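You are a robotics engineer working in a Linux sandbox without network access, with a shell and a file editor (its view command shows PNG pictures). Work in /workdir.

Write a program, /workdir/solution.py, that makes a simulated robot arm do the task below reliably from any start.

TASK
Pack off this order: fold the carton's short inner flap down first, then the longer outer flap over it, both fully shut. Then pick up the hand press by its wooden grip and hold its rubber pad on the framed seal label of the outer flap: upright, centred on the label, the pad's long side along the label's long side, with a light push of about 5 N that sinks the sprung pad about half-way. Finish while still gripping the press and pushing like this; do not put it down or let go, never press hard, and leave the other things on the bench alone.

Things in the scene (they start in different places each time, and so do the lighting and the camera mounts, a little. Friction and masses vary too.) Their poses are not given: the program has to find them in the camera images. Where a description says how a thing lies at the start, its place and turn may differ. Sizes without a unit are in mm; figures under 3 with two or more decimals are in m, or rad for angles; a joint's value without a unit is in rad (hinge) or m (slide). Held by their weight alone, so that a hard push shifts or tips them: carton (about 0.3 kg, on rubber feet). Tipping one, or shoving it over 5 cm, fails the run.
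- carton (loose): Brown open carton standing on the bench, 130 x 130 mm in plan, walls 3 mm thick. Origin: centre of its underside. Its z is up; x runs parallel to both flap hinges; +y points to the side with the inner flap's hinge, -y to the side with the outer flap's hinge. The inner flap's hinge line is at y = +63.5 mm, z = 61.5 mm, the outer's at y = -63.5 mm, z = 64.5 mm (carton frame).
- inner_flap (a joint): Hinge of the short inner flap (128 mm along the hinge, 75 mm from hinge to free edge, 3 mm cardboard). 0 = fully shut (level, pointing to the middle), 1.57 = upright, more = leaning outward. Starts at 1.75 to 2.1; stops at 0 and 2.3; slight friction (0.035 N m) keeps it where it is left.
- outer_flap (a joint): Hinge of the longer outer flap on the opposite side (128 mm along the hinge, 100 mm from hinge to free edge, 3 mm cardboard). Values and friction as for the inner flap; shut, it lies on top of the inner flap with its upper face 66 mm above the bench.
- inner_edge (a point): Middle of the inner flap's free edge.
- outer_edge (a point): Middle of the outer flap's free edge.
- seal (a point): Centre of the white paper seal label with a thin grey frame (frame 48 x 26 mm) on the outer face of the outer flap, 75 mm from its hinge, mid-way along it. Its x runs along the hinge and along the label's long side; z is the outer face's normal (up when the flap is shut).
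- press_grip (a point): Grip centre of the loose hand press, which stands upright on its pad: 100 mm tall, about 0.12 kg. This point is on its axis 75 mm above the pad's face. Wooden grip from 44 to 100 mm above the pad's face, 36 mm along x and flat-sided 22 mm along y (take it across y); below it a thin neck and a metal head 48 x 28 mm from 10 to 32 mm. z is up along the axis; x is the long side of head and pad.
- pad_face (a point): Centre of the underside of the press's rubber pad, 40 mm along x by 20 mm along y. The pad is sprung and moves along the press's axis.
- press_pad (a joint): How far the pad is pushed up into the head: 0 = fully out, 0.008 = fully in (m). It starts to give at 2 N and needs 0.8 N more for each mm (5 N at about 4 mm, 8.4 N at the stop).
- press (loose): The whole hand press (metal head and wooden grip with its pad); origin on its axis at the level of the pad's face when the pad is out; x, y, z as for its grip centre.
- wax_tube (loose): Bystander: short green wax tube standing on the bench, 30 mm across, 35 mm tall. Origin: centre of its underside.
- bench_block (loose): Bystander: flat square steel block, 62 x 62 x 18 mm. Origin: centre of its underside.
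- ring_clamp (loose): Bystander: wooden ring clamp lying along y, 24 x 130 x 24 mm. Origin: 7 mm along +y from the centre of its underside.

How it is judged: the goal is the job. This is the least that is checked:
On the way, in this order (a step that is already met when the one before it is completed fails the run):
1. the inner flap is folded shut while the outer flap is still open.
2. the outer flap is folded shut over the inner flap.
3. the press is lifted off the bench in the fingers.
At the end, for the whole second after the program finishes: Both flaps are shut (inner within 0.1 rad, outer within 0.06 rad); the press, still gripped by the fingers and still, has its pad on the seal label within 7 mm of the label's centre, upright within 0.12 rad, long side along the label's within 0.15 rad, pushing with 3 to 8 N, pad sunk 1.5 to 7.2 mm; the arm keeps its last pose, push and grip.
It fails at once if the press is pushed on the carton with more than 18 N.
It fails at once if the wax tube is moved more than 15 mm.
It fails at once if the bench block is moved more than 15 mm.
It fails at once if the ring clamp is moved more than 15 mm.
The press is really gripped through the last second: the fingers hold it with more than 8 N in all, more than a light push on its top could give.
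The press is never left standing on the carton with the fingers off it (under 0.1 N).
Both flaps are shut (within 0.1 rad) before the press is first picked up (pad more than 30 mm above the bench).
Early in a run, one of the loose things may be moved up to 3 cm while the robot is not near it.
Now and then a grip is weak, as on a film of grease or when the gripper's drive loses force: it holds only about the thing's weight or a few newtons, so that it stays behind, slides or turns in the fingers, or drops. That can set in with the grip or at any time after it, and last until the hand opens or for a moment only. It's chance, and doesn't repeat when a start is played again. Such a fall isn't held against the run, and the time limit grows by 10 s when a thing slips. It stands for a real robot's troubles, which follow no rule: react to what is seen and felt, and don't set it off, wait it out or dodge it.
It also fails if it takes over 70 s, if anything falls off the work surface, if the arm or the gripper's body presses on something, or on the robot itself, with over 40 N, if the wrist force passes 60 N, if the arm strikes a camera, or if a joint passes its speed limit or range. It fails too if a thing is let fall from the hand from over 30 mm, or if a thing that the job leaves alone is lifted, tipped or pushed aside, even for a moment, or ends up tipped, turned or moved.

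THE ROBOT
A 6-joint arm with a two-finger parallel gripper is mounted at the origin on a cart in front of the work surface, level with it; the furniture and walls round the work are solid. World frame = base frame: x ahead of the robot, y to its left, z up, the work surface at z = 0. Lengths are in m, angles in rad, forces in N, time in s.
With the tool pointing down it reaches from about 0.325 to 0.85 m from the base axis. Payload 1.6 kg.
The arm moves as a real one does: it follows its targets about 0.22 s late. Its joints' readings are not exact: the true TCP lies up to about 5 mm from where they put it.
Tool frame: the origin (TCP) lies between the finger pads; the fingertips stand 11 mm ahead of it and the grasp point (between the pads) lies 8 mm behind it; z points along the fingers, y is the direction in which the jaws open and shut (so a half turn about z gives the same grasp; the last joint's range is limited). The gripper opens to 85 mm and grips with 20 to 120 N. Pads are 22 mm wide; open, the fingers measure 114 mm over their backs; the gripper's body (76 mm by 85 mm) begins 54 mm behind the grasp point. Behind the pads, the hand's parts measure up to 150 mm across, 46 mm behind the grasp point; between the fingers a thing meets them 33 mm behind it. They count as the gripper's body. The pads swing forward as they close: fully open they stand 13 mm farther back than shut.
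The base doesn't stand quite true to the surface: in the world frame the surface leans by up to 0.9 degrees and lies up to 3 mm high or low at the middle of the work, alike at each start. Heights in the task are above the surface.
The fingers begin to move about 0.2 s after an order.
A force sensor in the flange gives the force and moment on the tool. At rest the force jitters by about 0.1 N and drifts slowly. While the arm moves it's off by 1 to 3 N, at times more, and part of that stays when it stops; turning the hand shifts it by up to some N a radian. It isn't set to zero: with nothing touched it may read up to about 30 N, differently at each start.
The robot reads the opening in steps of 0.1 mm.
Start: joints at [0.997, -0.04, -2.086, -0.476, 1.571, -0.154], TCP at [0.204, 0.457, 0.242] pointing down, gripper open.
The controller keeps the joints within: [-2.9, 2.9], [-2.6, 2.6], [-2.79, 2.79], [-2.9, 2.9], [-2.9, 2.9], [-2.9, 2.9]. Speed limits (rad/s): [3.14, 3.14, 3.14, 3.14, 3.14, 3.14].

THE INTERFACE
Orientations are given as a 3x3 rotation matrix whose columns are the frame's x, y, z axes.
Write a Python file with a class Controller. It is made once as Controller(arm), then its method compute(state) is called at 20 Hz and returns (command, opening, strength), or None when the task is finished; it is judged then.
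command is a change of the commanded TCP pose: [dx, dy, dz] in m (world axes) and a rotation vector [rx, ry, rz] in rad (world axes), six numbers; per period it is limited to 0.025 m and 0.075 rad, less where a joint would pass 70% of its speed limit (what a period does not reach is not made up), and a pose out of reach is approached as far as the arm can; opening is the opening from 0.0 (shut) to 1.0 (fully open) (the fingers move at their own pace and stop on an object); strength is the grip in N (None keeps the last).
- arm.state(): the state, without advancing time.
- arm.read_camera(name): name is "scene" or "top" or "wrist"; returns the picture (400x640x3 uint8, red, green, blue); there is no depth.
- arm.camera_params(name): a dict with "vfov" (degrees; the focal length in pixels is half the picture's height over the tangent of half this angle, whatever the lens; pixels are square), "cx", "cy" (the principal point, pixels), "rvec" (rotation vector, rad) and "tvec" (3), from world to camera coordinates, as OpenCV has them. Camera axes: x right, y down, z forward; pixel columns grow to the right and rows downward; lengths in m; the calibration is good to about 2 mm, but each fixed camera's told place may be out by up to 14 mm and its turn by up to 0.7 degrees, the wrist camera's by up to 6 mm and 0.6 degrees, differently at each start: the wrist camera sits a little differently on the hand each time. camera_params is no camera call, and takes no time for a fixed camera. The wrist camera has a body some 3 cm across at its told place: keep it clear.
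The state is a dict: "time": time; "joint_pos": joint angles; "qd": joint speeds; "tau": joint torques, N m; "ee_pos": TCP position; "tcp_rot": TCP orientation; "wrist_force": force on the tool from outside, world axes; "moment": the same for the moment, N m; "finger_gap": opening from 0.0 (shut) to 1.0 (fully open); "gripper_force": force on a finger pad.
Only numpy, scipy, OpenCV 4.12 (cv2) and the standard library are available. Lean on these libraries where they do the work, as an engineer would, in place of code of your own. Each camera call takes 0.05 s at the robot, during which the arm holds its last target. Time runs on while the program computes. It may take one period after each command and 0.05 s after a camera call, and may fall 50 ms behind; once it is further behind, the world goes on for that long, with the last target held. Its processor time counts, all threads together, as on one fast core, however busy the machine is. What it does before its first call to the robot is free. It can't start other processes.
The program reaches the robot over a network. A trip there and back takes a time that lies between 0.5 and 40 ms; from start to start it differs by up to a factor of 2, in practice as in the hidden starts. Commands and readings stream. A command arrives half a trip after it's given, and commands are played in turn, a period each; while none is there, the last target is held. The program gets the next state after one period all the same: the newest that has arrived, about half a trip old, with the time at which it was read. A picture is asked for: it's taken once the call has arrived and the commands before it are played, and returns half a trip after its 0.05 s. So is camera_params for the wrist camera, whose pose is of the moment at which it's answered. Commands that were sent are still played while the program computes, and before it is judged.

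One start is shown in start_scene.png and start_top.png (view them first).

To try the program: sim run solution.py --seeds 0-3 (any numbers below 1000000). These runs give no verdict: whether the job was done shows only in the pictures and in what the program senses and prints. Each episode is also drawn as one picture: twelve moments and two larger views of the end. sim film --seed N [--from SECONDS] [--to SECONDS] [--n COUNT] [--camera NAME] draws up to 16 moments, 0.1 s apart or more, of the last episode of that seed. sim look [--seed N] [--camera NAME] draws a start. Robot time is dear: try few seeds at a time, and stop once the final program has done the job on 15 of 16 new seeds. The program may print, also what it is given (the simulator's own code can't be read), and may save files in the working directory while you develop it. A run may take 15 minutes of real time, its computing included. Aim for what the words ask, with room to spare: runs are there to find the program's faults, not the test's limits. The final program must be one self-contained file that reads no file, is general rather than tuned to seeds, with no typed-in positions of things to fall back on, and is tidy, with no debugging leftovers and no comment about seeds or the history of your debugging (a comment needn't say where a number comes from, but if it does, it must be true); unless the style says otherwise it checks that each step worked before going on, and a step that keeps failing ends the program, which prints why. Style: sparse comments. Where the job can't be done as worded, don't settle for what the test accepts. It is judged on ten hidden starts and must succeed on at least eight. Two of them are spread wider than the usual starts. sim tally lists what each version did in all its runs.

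View /workdir/start_scene.png

View /workdir/start_top.png

```bash
cd /workdir; ls -la; sim --help; sim run --help; sim look --help; sim film --help; nproc; python3 -V
```

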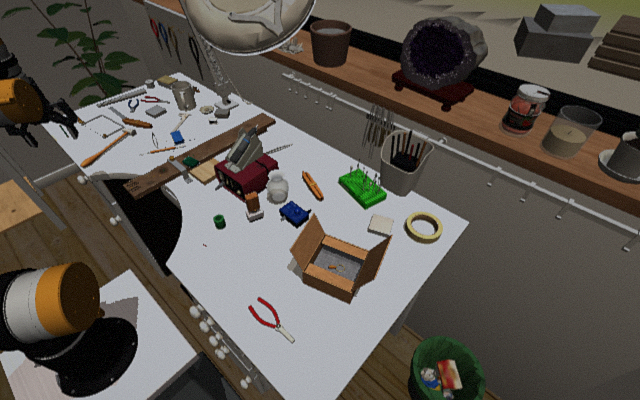

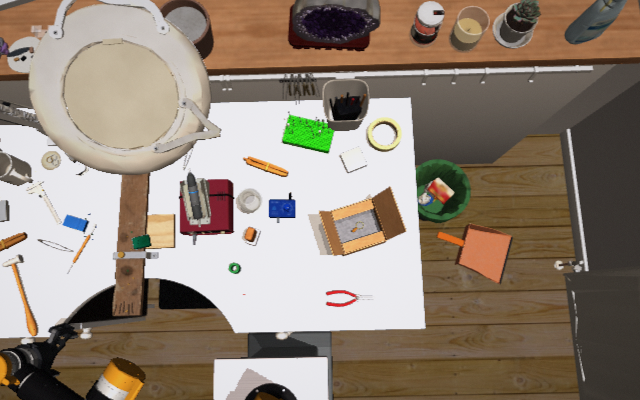

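```text
total 828
drwxr-xr-x  3 agent agent   4096 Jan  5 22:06 .
drwxr-xr-x 23 root  root    4096 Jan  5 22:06 ..
drwxr-xr-x  2 agent agent   4096 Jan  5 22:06 pics
-rw-r--r--  1 agent agent 482585 Jan  1  1970 start_scene.png
-rw-r--r--  1 agent agent 351944 Jan  1  1970 start_top.png
usage: sim [-h] {run,look,film,tally} ...

positional arguments:
  {run,look,film,tally}

options:
  -h, --help            show this help message and exit
usage: sim run [-h] [--seeds SEEDS] [--film] program

positional arguments:
  program

options:
  -h, --help     show this help message and exit
  --seeds SEEDS
  --film
usage: sim look [-h] [--seed SEED] [--camera CAMERA]

options:
  -h, --help       show this help message and exit
  --seed SEED
  --camera CAMERA
usage: sim film [-h] [--seed SEED] [--from START] [--to STOP] [--n N]
                [--camera CAMERA]

options:
  -h, --help       show this help message and exit
  --seed SEED
  --from START
  --to STOP
  --n N
  --camera CAMERA
4
Python 3.13.15
```

```bash
cd /workdir; for s in 0 1 2 3 4 5 6 7; do sim look --seed $s --camera top; done; sim look --seed 0 --camera wrist; sim look --seed 1; ls pics; sim tally
```

```text
picture: /workdir/pics/look_1.png
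picture: /workdir/pics/look_2.png
picture: /workdir/pics/look_3.png
picture: /workdir/pics/look_4.png
picture: /workdir/pics/look_5.png
picture: /workdir/pics/look_6.png
picture: /workdir/pics/look_7.png
picture: /workdir/pics/look_8.png
picture: /workdir/pics/look_9.png
picture: /workdir/pics/look_10.png
look_1.png
look_10.png
look_2.png
look_3.png
look_4.png
look_5.png
look_6.png
look_7.png
look_8.png
look_9.png
no runs yet
```

```bash
cd /workdir; python3 -c "
import cv2,numpy as np
I=[cv2.imread(f'pics/look_{i}.png') for i in range(1,11)]
print([i.shape for i in I])
C=[cv2.resize(i[90:350,130:450],None,fx=2,fy=2,interpolation=cv2.INTER_CUBIC) for i in I[:8]]
cv2.imwrite('/tmp/a.png',np.vstack([np.hstack(C[0:2]),np.hstack(C[2:4])]))
cv2.imwrite('/tmp/b.png',np.vstack([np.hstack(C[4:6]),np.hstack(C[6:8])]))
"
```

View /tmp/a.png

View /tmp/b.png

View /workdir/pics/look_9.png

```text
[(400, 640, 3), (400, 640, 3), (400, 640, 3), (400, 640, 3), (400, 640, 3), (400, 640, 3), (400, 640, 3), (400, 640, 3), (400, 640, 3), (400, 640, 3)]
```

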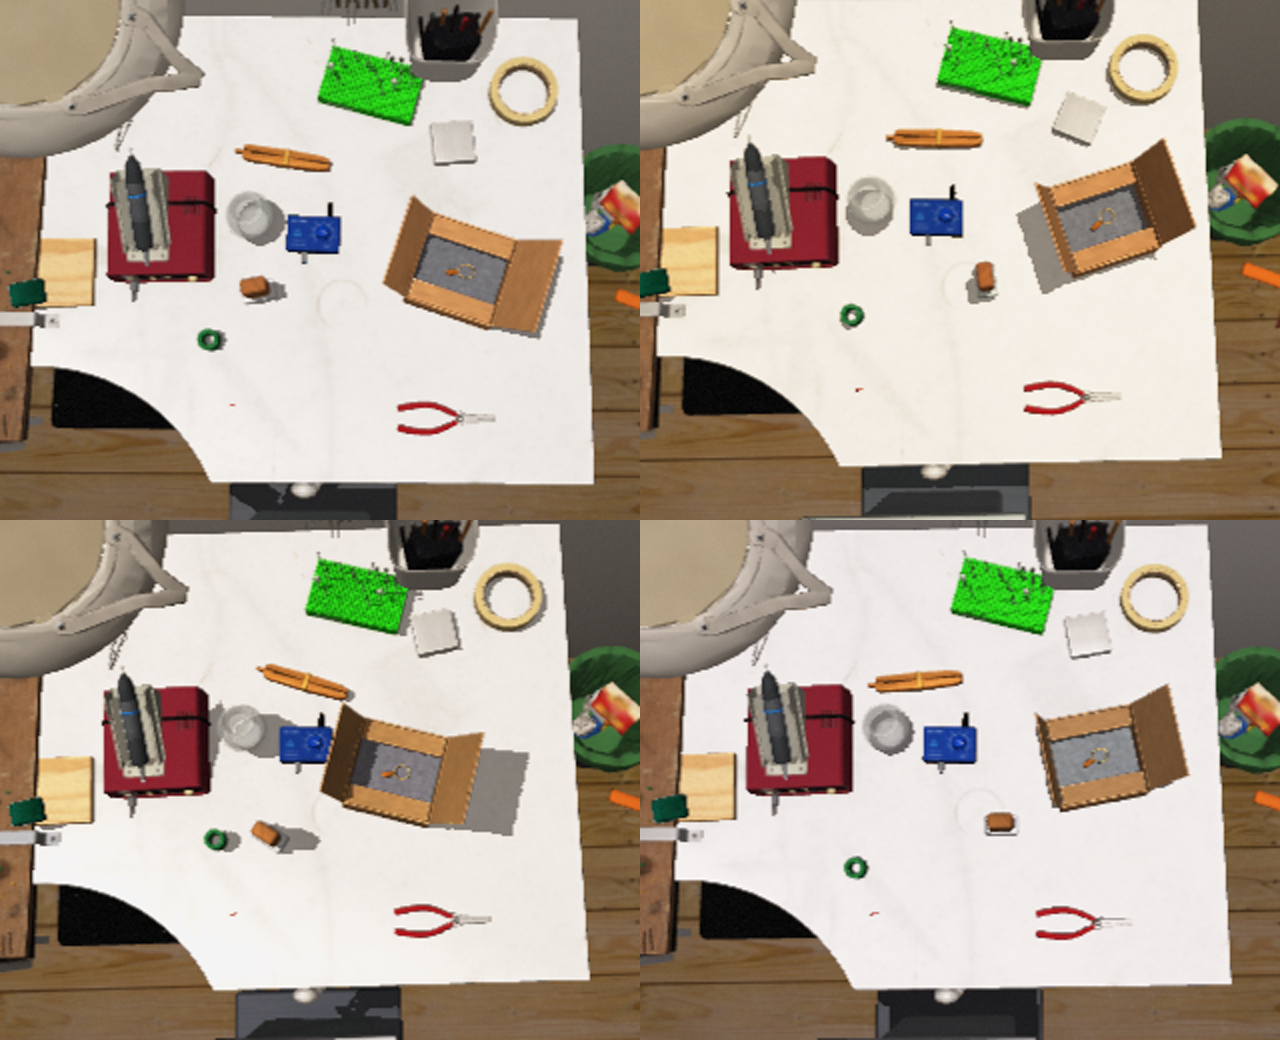

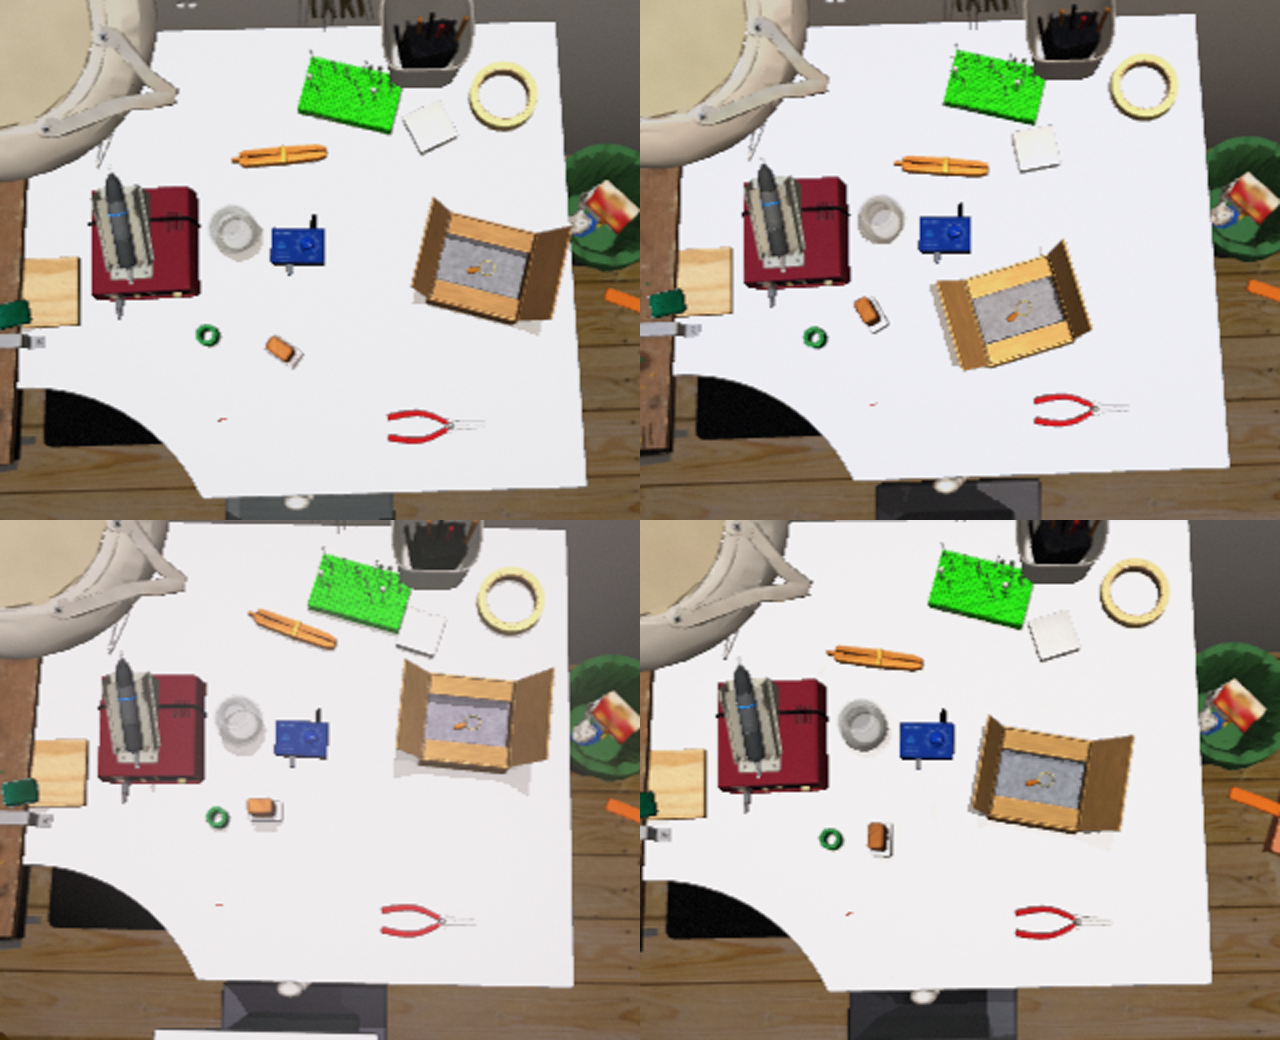

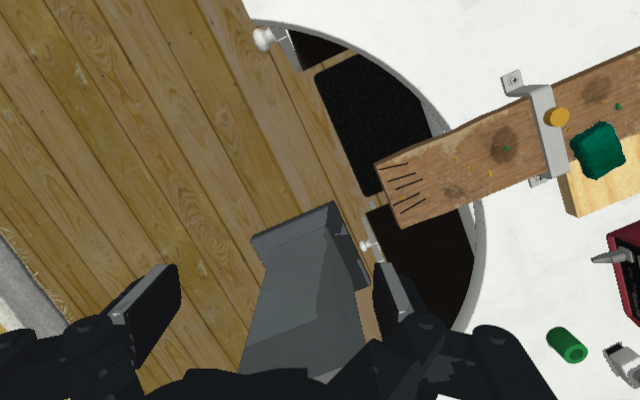

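```bash
cd /workdir; mkdir -p d; cat > p0.py <<'E'
import numpy as np, cv2
np.set_printoptions(precision=4,suppress=True)
class Controller:
    def __init__(s,arm):
        s.arm=arm
    def compute(s,st):
        print(st)
        for n in ['scene','top','wrist']:
            p=s.arm.camera_params(n); R=cv2.Rodrigues(np.array(p['rvec']))[0]; c=-R.T@np.array(p['tvec'])
            print(n,p,c,R.T)
        T=np.array(st['tcp_rot']); print(T.T@(c-st['ee_pos']),T.T@R.T)
        return None
E
sim run p0.py --seeds 0
```

```text
seed 0: ran (1.31 s)
  peaks (forces smoothed over 0.04 s; joint_speed as a share of its limit): {'wrist_N': 0.01, 'joint_speed': 0.0}
  printed:
    {'time': 0.0, 'joint_pos': array([ 0.9984, -0.0398, -2.0864, -0.4734,  1.5726, -0.1538]), 'qd': array([ 0.0012, -0.0008, -0.0019, -0.0008, -0.002 ,  0.    ]), 'tau': array([ -0.2533, -19.8605,  19.6919,  -4.2949,  -0.0322,   0.0017]), 'ee_pos': array([0.2027, 0.4566, 0.2418]), 'tcp_rot': array([[ 0.4065,  0.9136, -0.0028],
           [ 0.9136, -0.4065, -0.001 ],
           [-0.0021, -0.0021, -1.    ]]), 'wrist_force': array([ 3.2003,  5.5241, -9.2129]), 'moment': array([ 0.1328, -0.1798, -0.0612]), 'gripper_force': 0.0, 'finger_gap': 0.9996955503512881}
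    scene {'vfov': 64.5592642418812, 'cx': 314.545521764667, 'cy': 203.20404199420977, 'rvec': array([ 2.2145, -1.0609,  0.3442]), 'tvec': array([-0.4744,  0.3343,  0.7276])} [ 0.15   -0.5327  0.7483] [[ 0.6381 -0.5982  0.4848]
     [-0.7688 -0.4613  0.4428]
     [-0.0412 -0.6553 -0.7542]]
    top {'vfov': 45.04358993933844, 'cx': 318.1258242162798, 'cy': 198.63856286892764, 'rvec': array([ 2.1255, -2.1323,  0.1873]), 'tvec': array([-0.1296,  0.5989,  1.3292])} [ 0.3562 -0.1321  1.4135] [[-0.0031 -0.9845  0.1753]
     [-1.      0.0032  0.0004]
     [-0.001  -0.1753 -0.9845]]
    wrist {'vfov': 63.25699101017399, 'cx': 319.6462700490143, 'cy': 198.91487285441, 'rvec': array([-2.7932,  0.5948,  0.0885]), 'tvec': array([-0.0197,  0.441 ,  0.5215])} [0.2514 0.5143 0.373 ] [[ 0.9132 -0.3902 -0.1177]
     [-0.4076 -0.8749 -0.2616]
     [-0.0009  0.2869 -0.958 ]]
    [ 0.0723  0.0208 -0.1314] [[-0.0012 -0.9586 -0.2849]
     [ 1.     -0.0014  0.0008]
     [-0.0012 -0.2849  0.9586]]
1 run
```

```bash
cd /workdir; cat > p1.py <<'E'
import numpy as np, cv2, pickle, time
from scipy.spatial.transform import Rotation as Rot
np.set_printoptions(precision=4,suppress=True)
def down(y):
    c,s=np.cos(y),np.sin(y); return np.array([[c,s,0],[s,-c,0],[0,0,-1.]])
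class Controller:
    def __init__(s,arm):
        s.arm=arm; s.g=s.run(); s.D=[]; s.op=1.; s.L=[]
    def compute(s,st):
        s.st=st; return next(s.g,None)
    def snap(s,n):
        s.D.append((n,s.arm.read_camera(n),s.arm.camera_params(n),s.st))
    def move(s,p,yaw,T):
        p0=s.p.copy(); rv=Rot.from_matrix(down(yaw)@s.R.T).as_rotvec(); n=int(T*20); a0=0
        for i in range(n):
            t=(i+1)/n; a=t*t*(3-2*t)
            s.L.append((s.st,p0+(np.array(p)-p0)*a0))
            yield np.r_[(np.array(p)-p0),rv]*(a-a0),s.op,40
            a0=a
        s.p=np.array(p); s.R=down(yaw)
        for i in range(16):
            s.L.append((s.st,s.p))
            yield np.zeros(6),s.op,40
        print(s.st['time'],s.st['ee_pos']-s.p,Rot.from_matrix(s.st['tcp_rot']@s.R.T).as_rotvec(),s.st['wrist_force'],s.st['joint_pos'],s.st['gripper_force'],s.st['finger_gap'])
        s.snap('wrist')
    def run(s):
        s.p=s.st['ee_pos'].copy(); s.R=s.st['tcp_rot'].copy()
        s.snap('top'); s.snap('scene')
        yield from s.move([.47,.06,.26],0,2.2)
        yield from s.move([.48,.06,.17],0,1)
        yield from s.move([.48,.06,.19],-1.57,2)
        yield from s.move([.48,.06,.28],-1.57,1)
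        s.op=0
        yield from s.move([.53,-.22,.30],-1.57,1.5)
        s.snap('top'); s.snap('scene')
        yield from s.move([.45,-.22,.26],-1.57,1)
        pickle.dump((s.D,s.L),open('/workdir/d/p1_%d.pkl'%(abs(s.D[0][2]['cx'])*1000),'wb'))
E
sim run p1.py --seeds 0-2; ls d
```

```text
seed 0: ran (15.47 s)
  peaks (forces smoothed over 0.04 s; joint_speed as a share of its limit): {'wrist_N': 0.58, 'joint_speed': 0.37}
  printed:
    3.1167 [0.001  0.0015 0.0005] [ 0.0012 -0.0021  0.0006] [ 7.9375  2.0154 -9.9805] [-0.0328 -0.1375 -2.1166 -0.4103  1.5721 -0.0333] 0.0 0.9996955503512881
    4.9833 [ 0.0012 -0.0003  0.0006] [-0.0021 -0.0022 -0.0018] [ 6.6142  1.983  -9.5107] [-0.0343  0.0525 -2.2491 -0.7331  1.5688 -0.0326] 0.0 0.9996955503512881
    7.8583 [0.0011 0.0001 0.0004] [-0.0022  0.0022 -0.0008] [ 3.8825 -3.9473 -9.9866] [-0.0333  0.009  -2.216  -0.6521  1.5685  1.5375] 0.0 0.9996955503512881
    9.7333 [ 0.0011 -0.      0.0004] [-0.0021  0.0022 -0.0012] [ 3.1676 -4.2438 -9.6824] [-0.0337 -0.1295 -2.0447 -0.3422  1.5687  1.5375] 0.0 0.9996955503512881
    12.1 [0.0011 0.0001 0.0005] [-0.0021  0.0021 -0.001 ] [ 3.5871 -4.0457 -9.8329] [-0.5251  0.1015 -1.7567 -0.2866  1.5679  1.0459] 0.0 0.0
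    14.0917 [0.0012 0.     0.0005] [-0.002   0.0021 -0.0011] [ 3.3242 -4.0979 -9.5167] [-0.6057 -0.0581 -2.0445 -0.415   1.568   0.9654] 0.0 0.0
seed 1: ran (15.47 s)
  peaks (forces smoothed over 0.04 s; joint_speed as a share of its limit): {'wrist_N': 0.59, 'joint_speed': 0.37}
  printed:
    3.1167 [0.001  0.0015 0.0005] [ 0.0012 -0.0021  0.0006] [-2.8382 -5.0936 -2.3558] [-0.0328 -0.1375 -2.1165 -0.4103  1.5721 -0.0333] 0.0 0.9996955503512881
    4.9917 [ 0.0012 -0.0003  0.0006] [-0.0021 -0.0022 -0.0018] [-3.125  -6.0762 -2.1586] [-0.0343  0.0525 -2.2491 -0.7331  1.5688 -0.0326] 0.0 0.9996955503512881
    7.8583 [0.0011 0.0001 0.0004] [-0.0022  0.0022 -0.0008] [-4.0377 -1.2791 -2.3202] [-0.0333  0.009  -2.2159 -0.6521  1.5685  1.5375] 0.0 0.9996955503512881
    9.7333 [ 0.0011 -0.      0.0004] [-0.0021  0.0022 -0.0012] [-4.0228 -0.7524 -2.1561] [-0.0337 -0.1295 -2.0447 -0.3422  1.5686  1.5375] 0.0 0.9996955503512881
    12.1 [0.0011 0.0001 0.0005] [-0.0021  0.0021 -0.001 ] [-4.0362 -1.3113 -2.8927] [-0.5251  0.1015 -1.7566 -0.2866  1.5679  1.0459] 0.0 0.0
    14.0917 [0.0012 0.     0.0005] [-0.002   0.0021 -0.0011] [-3.8255 -0.6889 -2.5583] [-0.6057 -0.0582 -2.0445 -0.415   1.5679  0.9654] 0.0 0.0
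seed 2: ran (15.51 s)
  peaks (forces smoothed over 0.04 s; joint_speed as a share of its limit): {'wrist_N': 0.59, 'joint_speed': 0.37}
  printed:
    3.125 [0.001  0.0015 0.0005] [ 0.0012 -0.0021  0.0006] [-1.4112 -3.0864 -8.1924] [-0.0328 -0.1374 -2.1165 -0.4103  1.5721 -0.0333] 0.0 0.9996955503512881
    5.0083 [ 0.0012 -0.0003  0.0006] [-0.0021 -0.0022 -0.0018] [-0.5028 -2.7355 -7.4394] [-0.0343  0.0525 -2.2491 -0.7331  1.5688 -0.0326] 0.0 0.9996955503512881
    7.8833 [0.0011 0.0001 0.0004] [-0.0022  0.0022 -0.0008] [-2.958  -1.5951 -8.7171] [-0.0333  0.009  -2.2159 -0.6521  1.5685  1.5375] 0.0 0.9996955503512881
    9.7583 [ 0.0011 -0.      0.0004] [-0.0021  0.0022 -0.0012] [-2.9595 -1.9677 -7.9294] [-0.0337 -0.1295 -2.0447 -0.3422  1.5686  1.5375] 0.0 0.9996955503512881
    12.1333 [0.0011 0.0001 0.0005] [-0.0021  0.0021 -0.001 ] [-1.9544 -1.4021 -8.0886] [-0.5251  0.1015 -1.7566 -0.2866  1.5679  1.0459] 0.0 0.0
    14.1333 [0.0012 0.     0.0005] [-0.0021  0.002  -0.0011] [-1.4997 -1.4893 -8.5999] [-0.6057 -0.0582 -2.0445 -0.415   1.5679  0.9654] 0.0 0.0
seed 0 drawn, picture: /workdir/pics/film_4_0.png
seed 1 drawn, picture: /workdir/pics/film_4_1.png
seed 2 drawn, picture: /workdir/pics/film_4_2.png
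3 run
p1_318125.pkl
```

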